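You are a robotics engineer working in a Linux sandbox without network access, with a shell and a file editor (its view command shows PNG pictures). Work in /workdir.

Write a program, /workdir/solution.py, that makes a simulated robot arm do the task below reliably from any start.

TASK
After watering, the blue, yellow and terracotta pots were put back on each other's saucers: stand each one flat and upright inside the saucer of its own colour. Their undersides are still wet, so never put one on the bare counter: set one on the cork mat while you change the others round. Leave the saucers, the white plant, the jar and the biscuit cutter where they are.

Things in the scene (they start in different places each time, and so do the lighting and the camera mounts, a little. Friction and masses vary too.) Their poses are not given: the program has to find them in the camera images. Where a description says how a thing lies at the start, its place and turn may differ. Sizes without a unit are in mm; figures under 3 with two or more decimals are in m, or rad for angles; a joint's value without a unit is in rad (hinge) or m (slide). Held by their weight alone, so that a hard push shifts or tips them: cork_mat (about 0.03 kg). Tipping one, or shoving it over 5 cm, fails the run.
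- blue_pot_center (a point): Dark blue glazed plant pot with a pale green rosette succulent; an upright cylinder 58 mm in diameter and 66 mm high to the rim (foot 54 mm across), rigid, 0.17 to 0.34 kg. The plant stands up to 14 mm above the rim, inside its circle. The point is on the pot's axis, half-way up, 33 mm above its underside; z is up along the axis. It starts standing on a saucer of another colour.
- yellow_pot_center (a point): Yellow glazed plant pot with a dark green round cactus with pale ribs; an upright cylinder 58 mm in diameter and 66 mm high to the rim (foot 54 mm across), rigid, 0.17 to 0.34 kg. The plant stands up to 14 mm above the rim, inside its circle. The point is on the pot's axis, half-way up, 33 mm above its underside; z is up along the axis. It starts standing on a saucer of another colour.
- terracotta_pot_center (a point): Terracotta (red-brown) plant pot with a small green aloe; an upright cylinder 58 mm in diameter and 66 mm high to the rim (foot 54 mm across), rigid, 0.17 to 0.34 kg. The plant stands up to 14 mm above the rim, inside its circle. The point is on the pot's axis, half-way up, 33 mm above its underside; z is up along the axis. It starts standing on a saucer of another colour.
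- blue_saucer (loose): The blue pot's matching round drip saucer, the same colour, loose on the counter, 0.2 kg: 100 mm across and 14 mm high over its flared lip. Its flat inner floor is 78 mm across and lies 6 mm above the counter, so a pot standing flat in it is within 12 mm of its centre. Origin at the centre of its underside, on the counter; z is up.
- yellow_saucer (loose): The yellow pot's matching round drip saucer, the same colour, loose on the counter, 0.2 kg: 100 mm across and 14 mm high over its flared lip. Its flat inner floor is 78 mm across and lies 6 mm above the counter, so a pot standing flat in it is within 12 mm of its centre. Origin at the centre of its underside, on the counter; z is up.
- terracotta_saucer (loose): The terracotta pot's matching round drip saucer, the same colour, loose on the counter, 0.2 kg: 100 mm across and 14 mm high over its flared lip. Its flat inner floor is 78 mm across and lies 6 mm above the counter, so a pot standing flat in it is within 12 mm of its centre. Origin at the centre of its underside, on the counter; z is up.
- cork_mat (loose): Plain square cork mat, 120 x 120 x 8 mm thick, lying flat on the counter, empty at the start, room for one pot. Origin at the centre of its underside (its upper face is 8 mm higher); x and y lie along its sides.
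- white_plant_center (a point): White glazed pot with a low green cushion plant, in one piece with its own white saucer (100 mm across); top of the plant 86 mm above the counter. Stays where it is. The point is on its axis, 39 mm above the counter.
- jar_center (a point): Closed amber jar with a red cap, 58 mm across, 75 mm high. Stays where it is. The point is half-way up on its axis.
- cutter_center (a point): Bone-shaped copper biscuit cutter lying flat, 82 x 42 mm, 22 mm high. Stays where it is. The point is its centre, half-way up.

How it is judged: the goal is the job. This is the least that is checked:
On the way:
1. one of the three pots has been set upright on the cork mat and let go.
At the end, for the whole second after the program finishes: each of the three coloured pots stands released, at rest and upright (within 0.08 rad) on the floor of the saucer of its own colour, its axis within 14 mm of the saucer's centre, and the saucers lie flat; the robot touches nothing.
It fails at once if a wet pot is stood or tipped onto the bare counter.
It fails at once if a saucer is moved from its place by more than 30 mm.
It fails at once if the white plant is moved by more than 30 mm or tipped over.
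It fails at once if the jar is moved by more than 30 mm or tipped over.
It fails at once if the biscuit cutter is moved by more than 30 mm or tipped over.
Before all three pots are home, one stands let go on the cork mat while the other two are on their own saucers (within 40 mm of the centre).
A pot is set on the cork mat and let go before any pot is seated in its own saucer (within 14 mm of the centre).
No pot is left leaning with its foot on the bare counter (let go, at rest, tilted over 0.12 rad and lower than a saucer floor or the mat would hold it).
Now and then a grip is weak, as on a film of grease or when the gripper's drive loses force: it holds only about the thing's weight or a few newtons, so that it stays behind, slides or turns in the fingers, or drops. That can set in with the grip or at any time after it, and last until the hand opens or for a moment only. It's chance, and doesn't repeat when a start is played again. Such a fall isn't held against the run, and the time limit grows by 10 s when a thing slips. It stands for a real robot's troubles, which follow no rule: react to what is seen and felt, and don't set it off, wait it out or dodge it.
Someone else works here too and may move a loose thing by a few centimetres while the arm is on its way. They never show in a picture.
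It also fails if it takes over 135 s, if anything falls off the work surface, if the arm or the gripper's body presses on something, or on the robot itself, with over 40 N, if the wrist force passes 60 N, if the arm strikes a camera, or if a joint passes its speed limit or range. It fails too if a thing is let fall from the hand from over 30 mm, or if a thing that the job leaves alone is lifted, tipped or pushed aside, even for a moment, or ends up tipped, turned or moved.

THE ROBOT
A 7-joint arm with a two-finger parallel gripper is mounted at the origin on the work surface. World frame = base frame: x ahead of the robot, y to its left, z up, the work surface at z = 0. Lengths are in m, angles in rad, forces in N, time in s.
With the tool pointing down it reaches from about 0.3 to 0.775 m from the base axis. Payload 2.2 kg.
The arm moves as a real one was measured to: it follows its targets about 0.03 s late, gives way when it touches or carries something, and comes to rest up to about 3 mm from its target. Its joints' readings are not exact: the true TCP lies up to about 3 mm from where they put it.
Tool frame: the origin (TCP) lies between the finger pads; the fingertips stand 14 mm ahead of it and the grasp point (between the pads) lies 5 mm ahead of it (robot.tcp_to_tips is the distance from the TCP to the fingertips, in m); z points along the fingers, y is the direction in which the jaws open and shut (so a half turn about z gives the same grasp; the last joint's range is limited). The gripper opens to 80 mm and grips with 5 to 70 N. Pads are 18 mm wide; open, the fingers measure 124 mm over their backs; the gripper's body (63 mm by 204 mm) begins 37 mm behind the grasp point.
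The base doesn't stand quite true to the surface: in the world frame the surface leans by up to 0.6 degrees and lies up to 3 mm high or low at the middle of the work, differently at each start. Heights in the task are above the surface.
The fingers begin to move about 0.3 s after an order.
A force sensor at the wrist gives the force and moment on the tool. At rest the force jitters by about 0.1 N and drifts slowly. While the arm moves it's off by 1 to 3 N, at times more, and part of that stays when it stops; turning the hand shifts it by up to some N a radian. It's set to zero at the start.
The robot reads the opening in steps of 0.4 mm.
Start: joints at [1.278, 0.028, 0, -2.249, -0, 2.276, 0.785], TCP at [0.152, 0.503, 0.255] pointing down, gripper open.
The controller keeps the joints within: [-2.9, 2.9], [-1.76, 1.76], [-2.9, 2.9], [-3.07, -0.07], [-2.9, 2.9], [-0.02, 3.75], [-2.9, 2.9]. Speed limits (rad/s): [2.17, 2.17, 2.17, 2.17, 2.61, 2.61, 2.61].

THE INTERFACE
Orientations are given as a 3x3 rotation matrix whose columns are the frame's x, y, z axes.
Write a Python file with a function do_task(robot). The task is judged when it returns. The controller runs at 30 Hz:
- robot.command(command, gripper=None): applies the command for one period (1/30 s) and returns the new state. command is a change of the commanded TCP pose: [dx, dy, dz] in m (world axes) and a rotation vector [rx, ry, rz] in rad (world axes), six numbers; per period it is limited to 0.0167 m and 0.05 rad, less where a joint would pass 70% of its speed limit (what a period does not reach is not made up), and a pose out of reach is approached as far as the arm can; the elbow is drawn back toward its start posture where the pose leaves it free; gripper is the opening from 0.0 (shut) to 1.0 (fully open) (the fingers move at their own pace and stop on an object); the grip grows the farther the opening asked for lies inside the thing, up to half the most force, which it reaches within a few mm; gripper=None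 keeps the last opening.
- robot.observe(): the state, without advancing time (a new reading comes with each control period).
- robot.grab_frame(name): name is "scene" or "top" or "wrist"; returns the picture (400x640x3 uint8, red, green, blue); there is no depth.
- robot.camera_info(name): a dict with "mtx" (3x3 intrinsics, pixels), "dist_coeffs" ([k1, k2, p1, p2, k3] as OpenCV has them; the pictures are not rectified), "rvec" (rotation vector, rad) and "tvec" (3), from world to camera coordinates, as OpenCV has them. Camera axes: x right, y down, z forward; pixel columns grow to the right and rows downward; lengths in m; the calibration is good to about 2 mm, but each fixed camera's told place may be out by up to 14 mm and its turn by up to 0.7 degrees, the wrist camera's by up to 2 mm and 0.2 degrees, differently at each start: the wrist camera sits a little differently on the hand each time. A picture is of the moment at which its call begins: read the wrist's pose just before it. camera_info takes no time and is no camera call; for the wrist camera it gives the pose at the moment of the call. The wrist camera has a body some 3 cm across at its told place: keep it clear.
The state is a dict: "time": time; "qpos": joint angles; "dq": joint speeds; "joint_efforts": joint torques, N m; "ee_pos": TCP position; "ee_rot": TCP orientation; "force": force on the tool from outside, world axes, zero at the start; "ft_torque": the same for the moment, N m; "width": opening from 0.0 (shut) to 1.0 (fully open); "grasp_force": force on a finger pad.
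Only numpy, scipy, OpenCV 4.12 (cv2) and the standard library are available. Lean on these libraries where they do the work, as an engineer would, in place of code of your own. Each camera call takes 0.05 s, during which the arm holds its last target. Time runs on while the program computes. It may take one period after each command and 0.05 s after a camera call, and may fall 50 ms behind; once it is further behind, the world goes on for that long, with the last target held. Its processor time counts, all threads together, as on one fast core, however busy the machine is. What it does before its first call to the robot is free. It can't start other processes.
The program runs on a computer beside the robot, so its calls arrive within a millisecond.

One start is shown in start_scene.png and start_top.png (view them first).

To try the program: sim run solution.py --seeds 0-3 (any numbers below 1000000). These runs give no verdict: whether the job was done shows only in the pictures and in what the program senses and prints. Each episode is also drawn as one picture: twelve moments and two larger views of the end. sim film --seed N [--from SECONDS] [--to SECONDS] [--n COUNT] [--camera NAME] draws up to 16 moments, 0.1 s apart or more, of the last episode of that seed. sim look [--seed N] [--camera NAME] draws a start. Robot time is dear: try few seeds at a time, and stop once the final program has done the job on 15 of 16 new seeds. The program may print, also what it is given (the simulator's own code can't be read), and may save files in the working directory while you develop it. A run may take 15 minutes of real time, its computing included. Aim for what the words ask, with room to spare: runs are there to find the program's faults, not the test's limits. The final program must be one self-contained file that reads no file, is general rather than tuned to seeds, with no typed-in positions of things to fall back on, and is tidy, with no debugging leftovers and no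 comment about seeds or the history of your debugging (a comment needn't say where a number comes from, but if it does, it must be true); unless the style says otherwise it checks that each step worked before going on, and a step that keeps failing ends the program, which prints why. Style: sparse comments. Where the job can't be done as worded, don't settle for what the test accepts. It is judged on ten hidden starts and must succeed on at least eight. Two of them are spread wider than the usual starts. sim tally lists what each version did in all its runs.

View /workdir/start_scene.png

View /workdir/start_top.png

```bash
cd /workdir; ls -la; sim --help; sim run --help; sim look --help; sim film --help; nproc; python3 -c "import cv2,scipy,numpy;print(cv2.__version__,scipy.__version__,numpy.__version__)"
```

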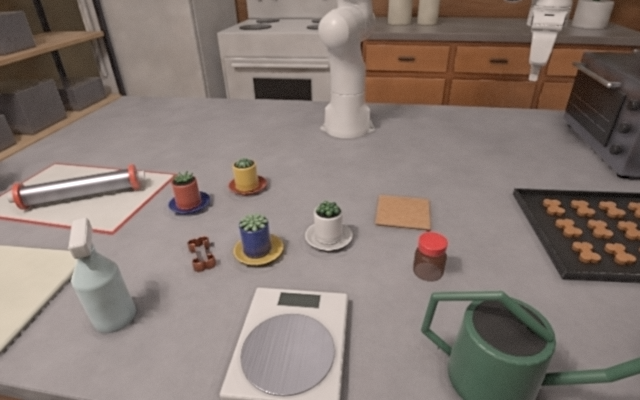

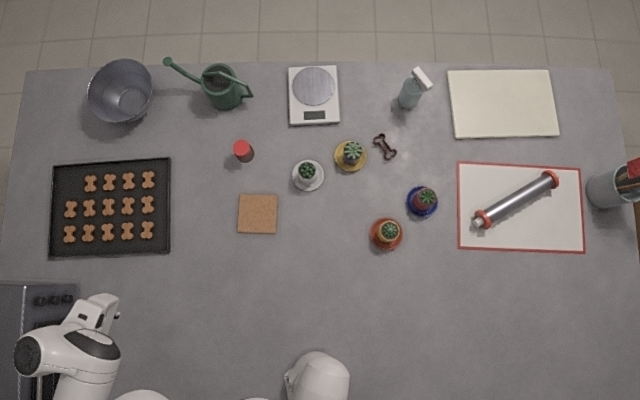

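```text
total 640
drwxr-xr-x  3 agent agent   4096 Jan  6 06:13 .
drwxr-xr-x 23 root  root    4096 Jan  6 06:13 ..
drwxr-xr-x  2 agent agent   4096 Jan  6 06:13 pics
-rw-r--r--  1 agent agent 320680 Jan  1  1970 start_scene.png
-rw-r--r--  1 agent agent 319232 Jan  1  1970 start_top.png
usage: sim [-h] {run,look,film,tally} ...

positional arguments:
  {run,look,film,tally}

options:
  -h, --help            show this help message and exit
usage: sim run [-h] [--seeds SEEDS] [--film] program

positional arguments:
  program

options:
  -h, --help     show this help message and exit
  --seeds SEEDS
  --film
usage: sim look [-h] [--seed SEED] [--camera CAMERA]

options:
  -h, --help       show this help message and exit
  --seed SEED
  --camera CAMERA
usage: sim film [-h] [--seed SEED] [--from START] [--to STOP] [--n N]
                [--camera CAMERA]

options:
  -h, --help       show this help message and exit
  --seed SEED
  --from START
  --to STOP
  --n N
  --camera CAMERA
4
4.12.0 1.16.1 2.3.5
```

```bash
cd /workdir; for s in 0 1 2 3 4 5; do sim look --seed $s --camera top; done; sim look --seed 0 --camera wrist;  sim look --seed 0; ls -la pics; sim tally
```

```text
picture: /workdir/pics/look_1.png
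picture: /workdir/pics/look_2.png
picture: /workdir/pics/look_3.png
picture: /workdir/pics/look_4.png
picture: /workdir/pics/look_5.png
picture: /workdir/pics/look_6.png
picture: /workdir/pics/look_7.png
picture: /workdir/pics/look_8.png
total 2548
drwxr-xr-x 2 agent agent   4096 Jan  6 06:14 .
drwxr-xr-x 3 agent agent   4096 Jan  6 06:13 ..
-rw-r--r-- 1 agent agent 325929 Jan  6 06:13 look_1.png
-rw-r--r-- 1 agent agent 325724 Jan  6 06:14 look_2.png
-rw-r--r-- 1 agent agent 331463 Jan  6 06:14 look_3.png
-rw-r--r-- 1 agent agent 329664 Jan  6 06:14 look_4.png
-rw-r--r-- 1 agent agent 328749 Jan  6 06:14 look_5.png
-rw-r--r-- 1 agent agent 329450 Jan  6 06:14 look_6.png
-rw-r--r-- 1 agent agent 296749 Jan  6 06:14 look_7.png
-rw-r--r-- 1 agent agent 319467 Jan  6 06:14 look_8.png
no runs yet
```

```bash
cd /workdir; python3 -c "
import cv2,numpy as np
I=[cv2.imread(f'pics/look_{i}.png') for i in range(1,9)]
cv2.imwrite('m.png',np.vstack([np.hstack(I[i:i+2]) for i in range(0,8,2)]))"
```

View /workdir/m.png

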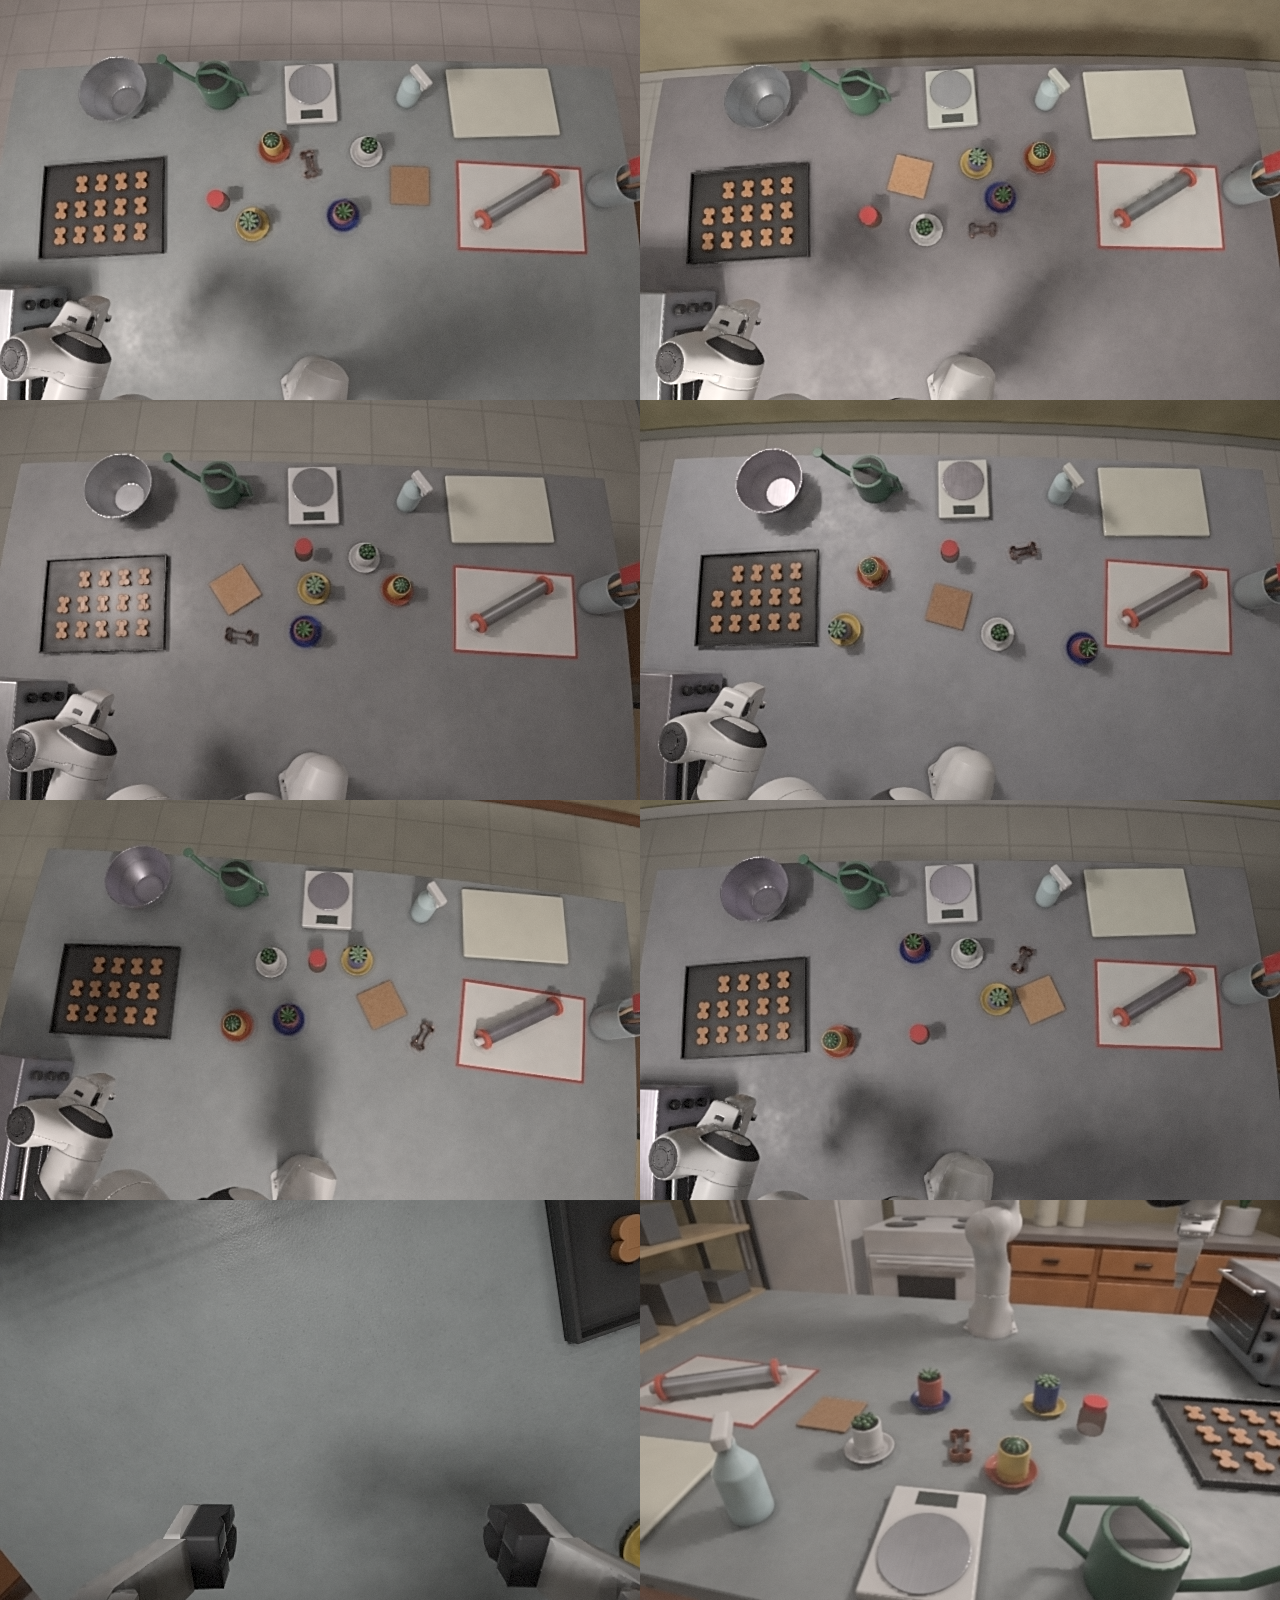

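```bash
cd /workdir; mkdir -p d; cat > ex1.py <<'E'
import numpy as np, cv2, pickle
from scipy.spatial.transform import Rotation as Ro
np.set_printoptions(precision=4,suppress=True)
def do_task(robot):
    s=robot.observe(); print(s); print([a for a in dir(robot) if not a.startswith('_')], robot.tcp_to_tips)
    log=[]
    def snap(n):
        s=robot.observe(); ci=robot.camera_info(n); im=robot.grab_frame(n); log.append((n,s,ci,im))
    for n in ('top','scene','wrist'):
        snap(n); print(n,log[-1][2])
    ci=log[-1][2]; R=cv2.Rodrigues(np.array(ci['rvec']))[0]; C=-R.T@np.array(ci['tvec']).ravel()
    Re=np.array(s['ee_rot']); print('cam in tool',Re.T@(C-s['ee_pos']),Re.T@R.T)
    P=np.array(s['ee_pos']); Rc=Re.copy()
    def go(p,yaw,T):
        nonlocal P,Rc
        Rt=Ro.from_euler('z',yaw).as_matrix()@np.diag([1,-1,-1.])
        rv=Ro.from_matrix(Rt@Rc.T).as_rotvec(); d=np.array(p)-P; n=int(T*30); u0=0
        for i in range(1,n+1):
            t=i/n; u=t**3*(10-15*t+6*t*t)
            s=robot.command(np.r_[d,rv]*(u-u0)); u0=u
        P=np.array(p); Rc=Rt
        for i in range(10): s=robot.command(np.zeros(6))
        print(p,yaw,s['ee_pos']-P,Ro.from_matrix(s['ee_rot']@Rt.T).as_rotvec(),s['force'],s['qpos'])
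    go([0.45,0.15,0.35],0,2.5); snap('wrist'); snap('top')
    go([0.45,-0.1,0.35],0,1.5); snap('wrist'); snap('top')
    go([0.45,-0.08,0.2],0,1.5); snap('wrist'); snap('top')
    go([0.45,0.17,0.2],0,1.5); snap('wrist'); snap('top')
    go([0.62,0.12,0.2],0,1.5); snap('wrist'); snap('top');snap('scene')
    go([0.62,0.12,0.14],0,1.0); snap('wrist'); snap('top')
    pickle.dump(log,open('d/ex1.pkl','wb'))
E
sim run ex1.py --seeds 0; ls d pics
```

```text
seed 0: ran (13.6 s)
  peaks (forces smoothed over 0.04 s; joint_speed as a share of its limit): {'wrist_N': 1.26, 'joint_speed': 0.33}
  printed:
    {'time': 0.0, 'qpos': array([ 1.2777,  0.0269,  0.0001, -2.2511,  0.    ,  2.2762,  0.7854]), 'dq': array([-0.0016, -0.0012, -0.0014, -0.0011,  0.0004,  0.0025,  0.0003]), 'joint_efforts': array([  0.0026, -29.7455,   0.1048,  21.7973,   0.4592,   2.584 ,
             0.1367]), 'ee_pos': array([0.1514, 0.5018, 0.2541]), 'ee_rot': array([[ 0.2889,  0.9574, -0.0006],
           [ 0.9574, -0.2889, -0.0017],
           [-0.0018, -0.    , -1.    ]]), 'force': array([0., 0., 0.]), 'ft_torque': array([-0.0037, -0.0024, -0.0055]), 'grasp_force': 0.0, 'width': 1.0022111801242235}
    ['PlanningError', 'camera_info', 'command', 'grab_frame', 'observe', 'tcp_to_tips'] 0.0136
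    top {'mtx': array([[392.9817,   0.    , 319.0511],
           [  0.    , 392.9817, 199.2344],
           [  0.    ,   0.    ,   1.    ]]), 'dist_coeffs': array([-0.0944,  0.    ,  0.    ,  0.    ,  0.    ]), 'rvec': array([ 2.1081, -2.1366,  0.1946]), 'tvec': array([-0.0098,  0.5267,  1.1043])}
    scene {'mtx': array([[384.0666,   0.    , 323.0302],
           [  0.    , 384.0666, 198.5602],
           [  0.    ,   0.    ,   1.    ]]), 'dist_coeffs': array([-0.036,  0.   ,  0.   ,  0.   ,  0.   ]), 'rvec': array([ 1.474 ,  1.771 , -0.9602]), 'tvec': array([ 0.0877, -0.2152,  1.3188])}
    wrist {'mtx': array([[345.3908,   0.    , 320.4562],
           [  0.    , 345.3908, 200.404 ],
           [  0.    ,   0.    ,   1.    ]]), 'dist_coeffs': array([-0.0015,  0.    ,  0.    ,  0.    ,  0.    ]), 'rvec': array([-2.7691,  0.4076,  0.0703]), 'tvec': array([0.0108, 0.4509, 0.5154])}
    cam in tool [ 0.0745 -0.0114 -0.0784] [[ 0.0009 -0.9416 -0.3368]
     [ 1.      0.0006  0.0008]
     [-0.0006 -0.3368  0.9416]]
    [0.45, 0.15, 0.35] 0 [-0.0003  0.0002 -0.0001] [-0.0004 -0.0036 -0.0019] [ 6.7149 -6.9968 -0.1195] [ 0.5756 -0.2417 -0.2383 -2.2855 -0.0656  2.0527  1.1616]
    [0.45, -0.1, 0.35] 0 [-0.0009  0.0006  0.    ] [-0.0014 -0.0005 -0.0018] [ 6.6592 -6.9084  0.0726] [ 0.1297 -0.2925 -0.3245 -2.3258 -0.105   2.0463  0.6534]
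    [0.45, -0.08, 0.2] 0 [-0.0003  0.0006  0.0003] [-0.0023  0.0004 -0.0015] [ 6.6731 -7.0098  0.1523] [-0.0122 -0.0601 -0.1632 -2.5232 -0.0193  2.4638  0.6269]
    [0.45, 0.17, 0.2] 0 [-0.0004  0.0006  0.0001] [ 0.0027 -0.0023 -0.0006] [ 6.5906 -6.8444 -0.0545] [ 0.2427  0.0043  0.1196 -2.446   0.0019  2.4534  1.1469]
    [0.62, 0.12, 0.2] 0 [-0.0001  0.0005 -0.0001] [-0.0014 -0.0031 -0.0017] [ 6.5203 -7.1343  0.1273] [ 0.1791  0.3955  0.0144 -1.885  -0.0099  2.2833  0.986 ]
    [0.62, 0.12, 0.14] 0 [-0.0001  0.0004 -0.0003] [-0.0012 -0.0001 -0.0016] [ 6.906  -7.0432 -0.0182] [ 0.1818  0.4949  0.0109 -1.9024 -0.0093  2.3972  0.9853]
seed 0 drawn, picture: /workdir/pics/film_1_0.png
1 run
d:
ex1.pkl

pics:
film_1_0.png
look_1.png
look_2.png
look_3.png
look_4.png
look_5.png
look_6.png
look_7.png
look_8.png
```

```bash
cd /workdir; python3 -c "
import cv2,numpy as np,pickle
L=pickle.load(open('d/ex1.pkl','rb'))
I=[l[3][...,::-1] for l in L if l[0]=='wrist'][1:]+[L[-3][3][...,::-1],L[-1][3][...,::-1]]
cv2.imwrite('m.png',np.vstack([np.hstack(I[i:i+2]) for i in range(0,8,2)]))"
```

View /workdir/m.png

View /workdir/pics/film_1_0.png

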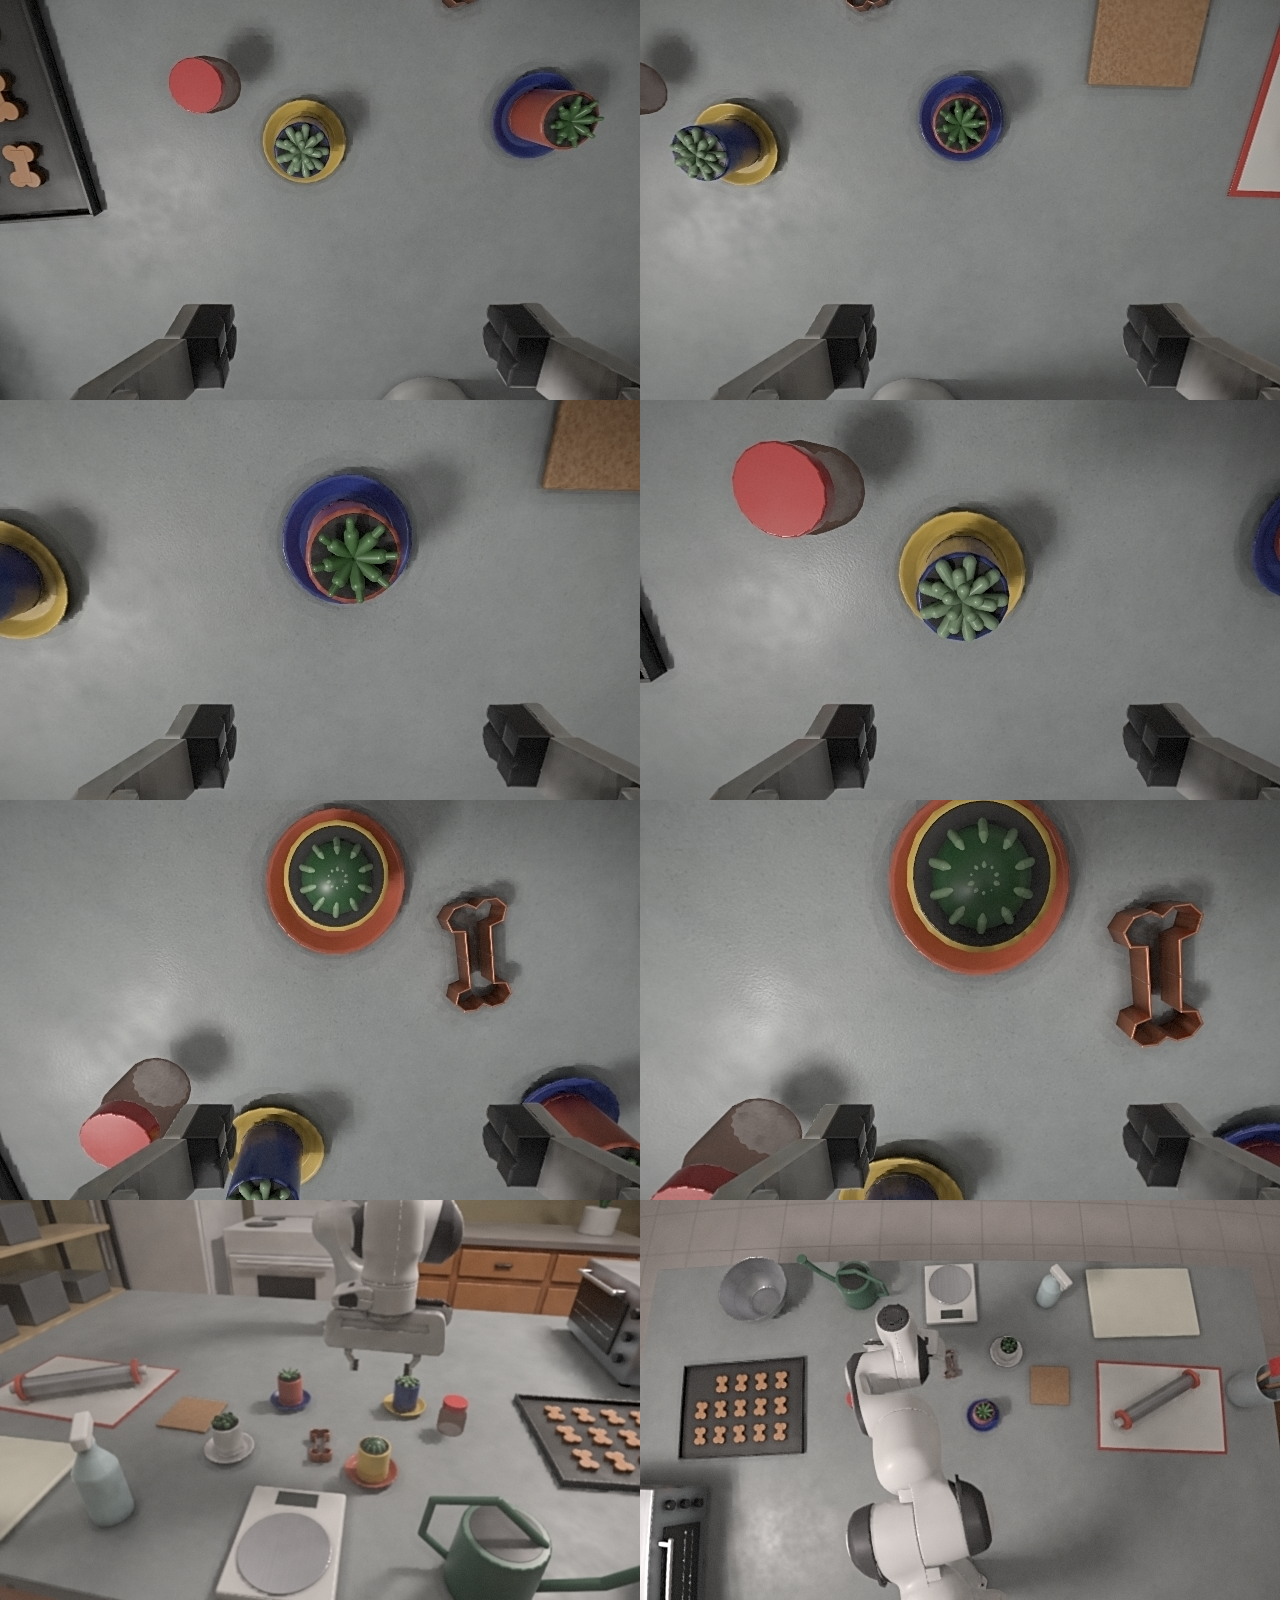

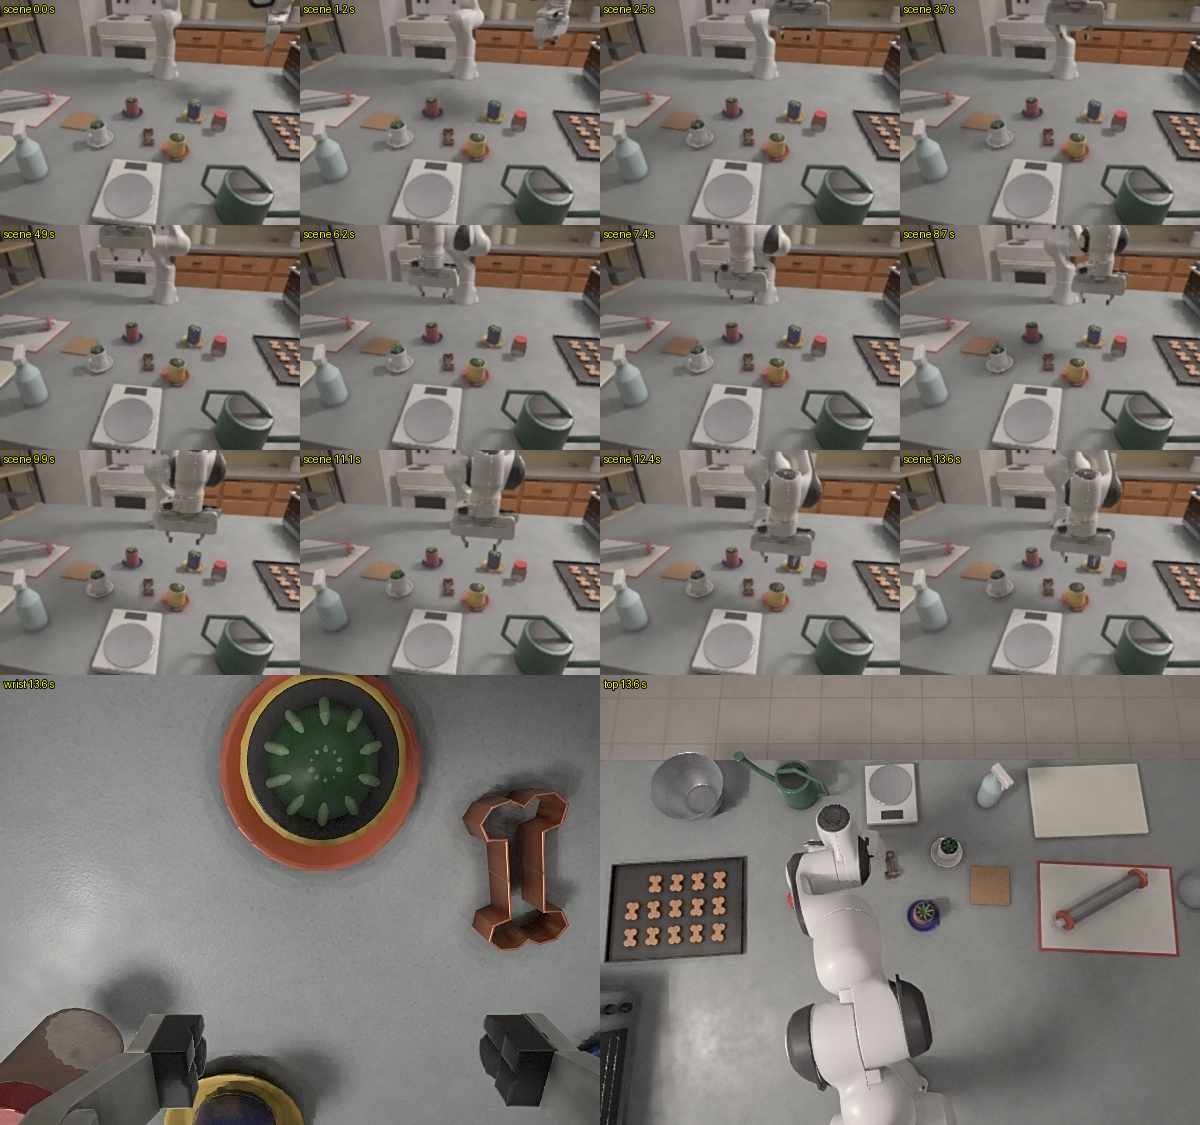

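```bash
cd /workdir; cat > g.py <<'E'
import cv2,numpy as np,pickle
L=pickle.load(open('d/ex1.pkl','rb'))
def rect(l,z,c,half,res):
    ci=l[2]; n=int(2*half/res)
    u=(np.arange(n)-n/2)*res
    X,Y=np.meshgrid(c[0]-u,c[1]-u,indexing='ij')
    P=np.stack([X,Y,0*X+z],-1).reshape(-1,3)
    uv=cv2.projectPoints(P,ci['rvec'],ci['tvec'],ci['mtx'],ci['dist_coeffs'])[0].reshape(n,n,2).astype('f4')
    return cv2.remap(l[3],uv,None,cv2.INTER_CUBIC)[...,::-1].copy()
im=rect(L[0],0,(0.5,0),0.6,0.001)
for k in range(0,1200,100):
    cv2.line(im,(k,0),(k,1200),(0,255,255),1);cv2.line(im,(0,k),(1200,k),(0,255,255),1)
    cv2.putText(im,'%.1f'%(1.1-k/1000),(0,k),0,.5,(0,0,255));cv2.putText(im,'%.1f'%(.6-k/1000),(k,15),0,.5,(0,0,255))
cv2.imwrite('m.png',im[:900])
W=[l for l in L if l[0]=='wrist']
def crop(l,x,y,h=90): return cv2.resize(l[3][y-h:y+h,x-h:x+h,::-1],(500,500),interpolation=cv2.INTER_CUBIC)
cv2.imwrite('m2.png',np.hstack([crop(W[3],348,140),crop(W[4],322,175),crop(W[5],335,90)]))
E
python3 g.py
```

View /workdir/m.png

View /workdir/m2.png

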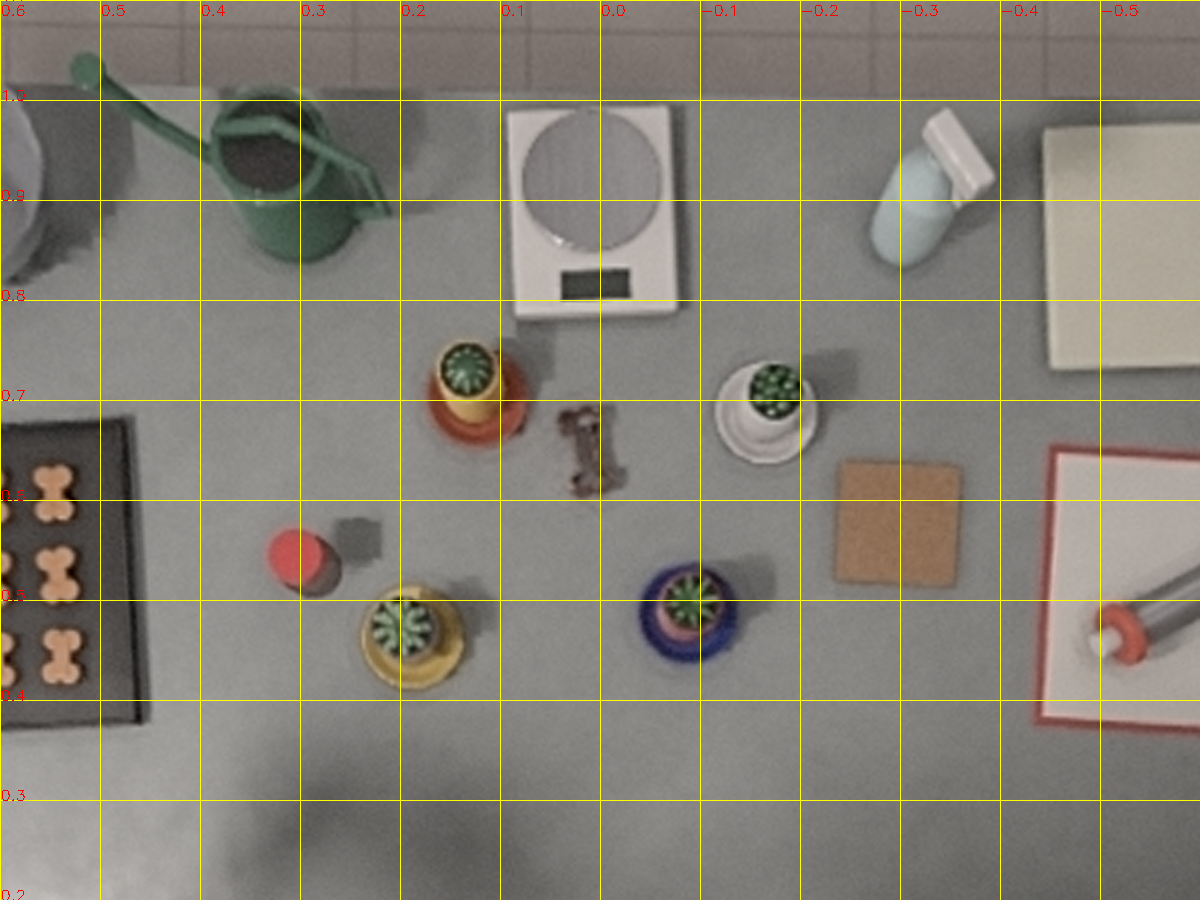

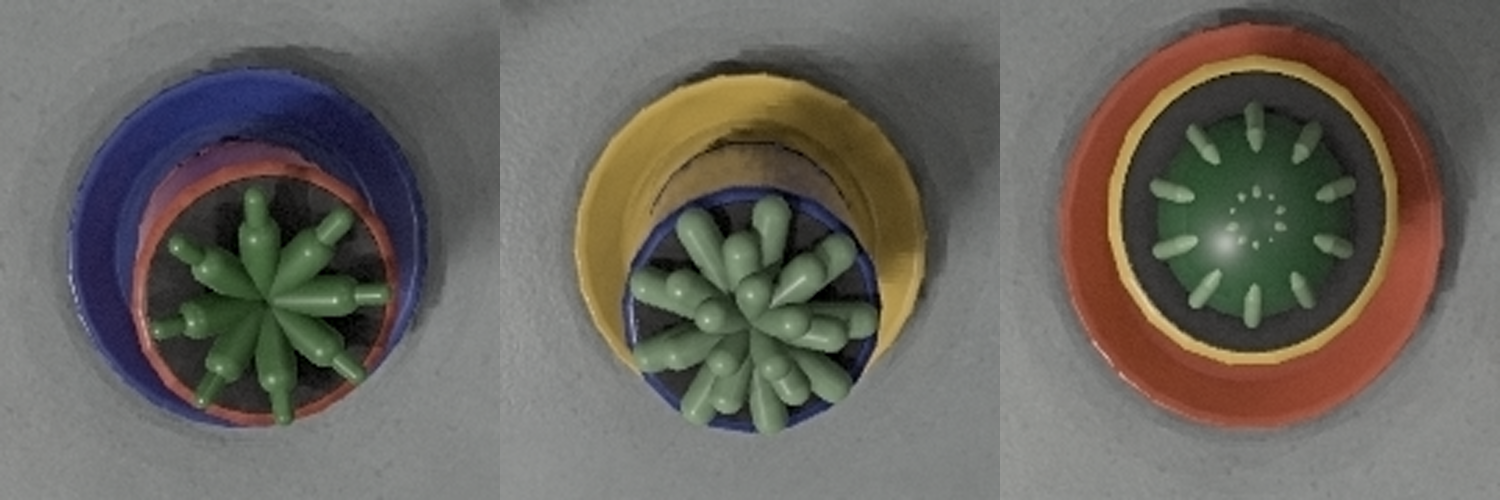

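```bash
cd /workdir; for s in 6 7 8 9 10 11 12 13 14 15; do sim look --seed $s --camera top; done >/dev/null; cat > g2.py <<'E'
import cv2,numpy as np,pickle
L=pickle.load(open('d/ex1.pkl','rb'))
import matplotlib; matplotlib.use('Agg'); import matplotlib.pyplot as plt
E
python3 g2.py; python3 - <<'E'
import cv2,numpy as np,pickle
ids=list(range(1,7))+list(range(9,19))
I=[cv2.imread(f'/workdir/pics/look_{i}.png')[120:290,160:480] for i in ids]
M=np.vstack([np.hstack(I[i:i+4]) for i in range(0,16,4)])
cv2.imwrite('/workdir/m.png',M)
for im in I: print(np.median(im.reshape(-1,3),0))
E
```

View /workdir/m.png

```text
[129. 132. 134.]
[114. 118. 125.]
[108. 110. 115.]
[126. 125. 129.]
[123. 126. 130.]
[116. 117. 121.]
[107. 111. 116.]
[126. 124. 131.]
[115. 117. 119.]
[119. 124. 132.]
[110. 111. 116.]
[128. 135. 139.]
[119. 121. 123.]
[113. 114. 117.]
[111. 114. 120.]
[120. 126. 129.]
Traceback (most recent call last):
  File "/workdir/g2.py", line 3, in <module>
    import matplotlib; matplotlib.use('Agg'); import matplotlib.pyplot as plt
    ^^^^^^^^^^^^^^^^^
ModuleNotFoundError: No module named 'matplotlib'
```

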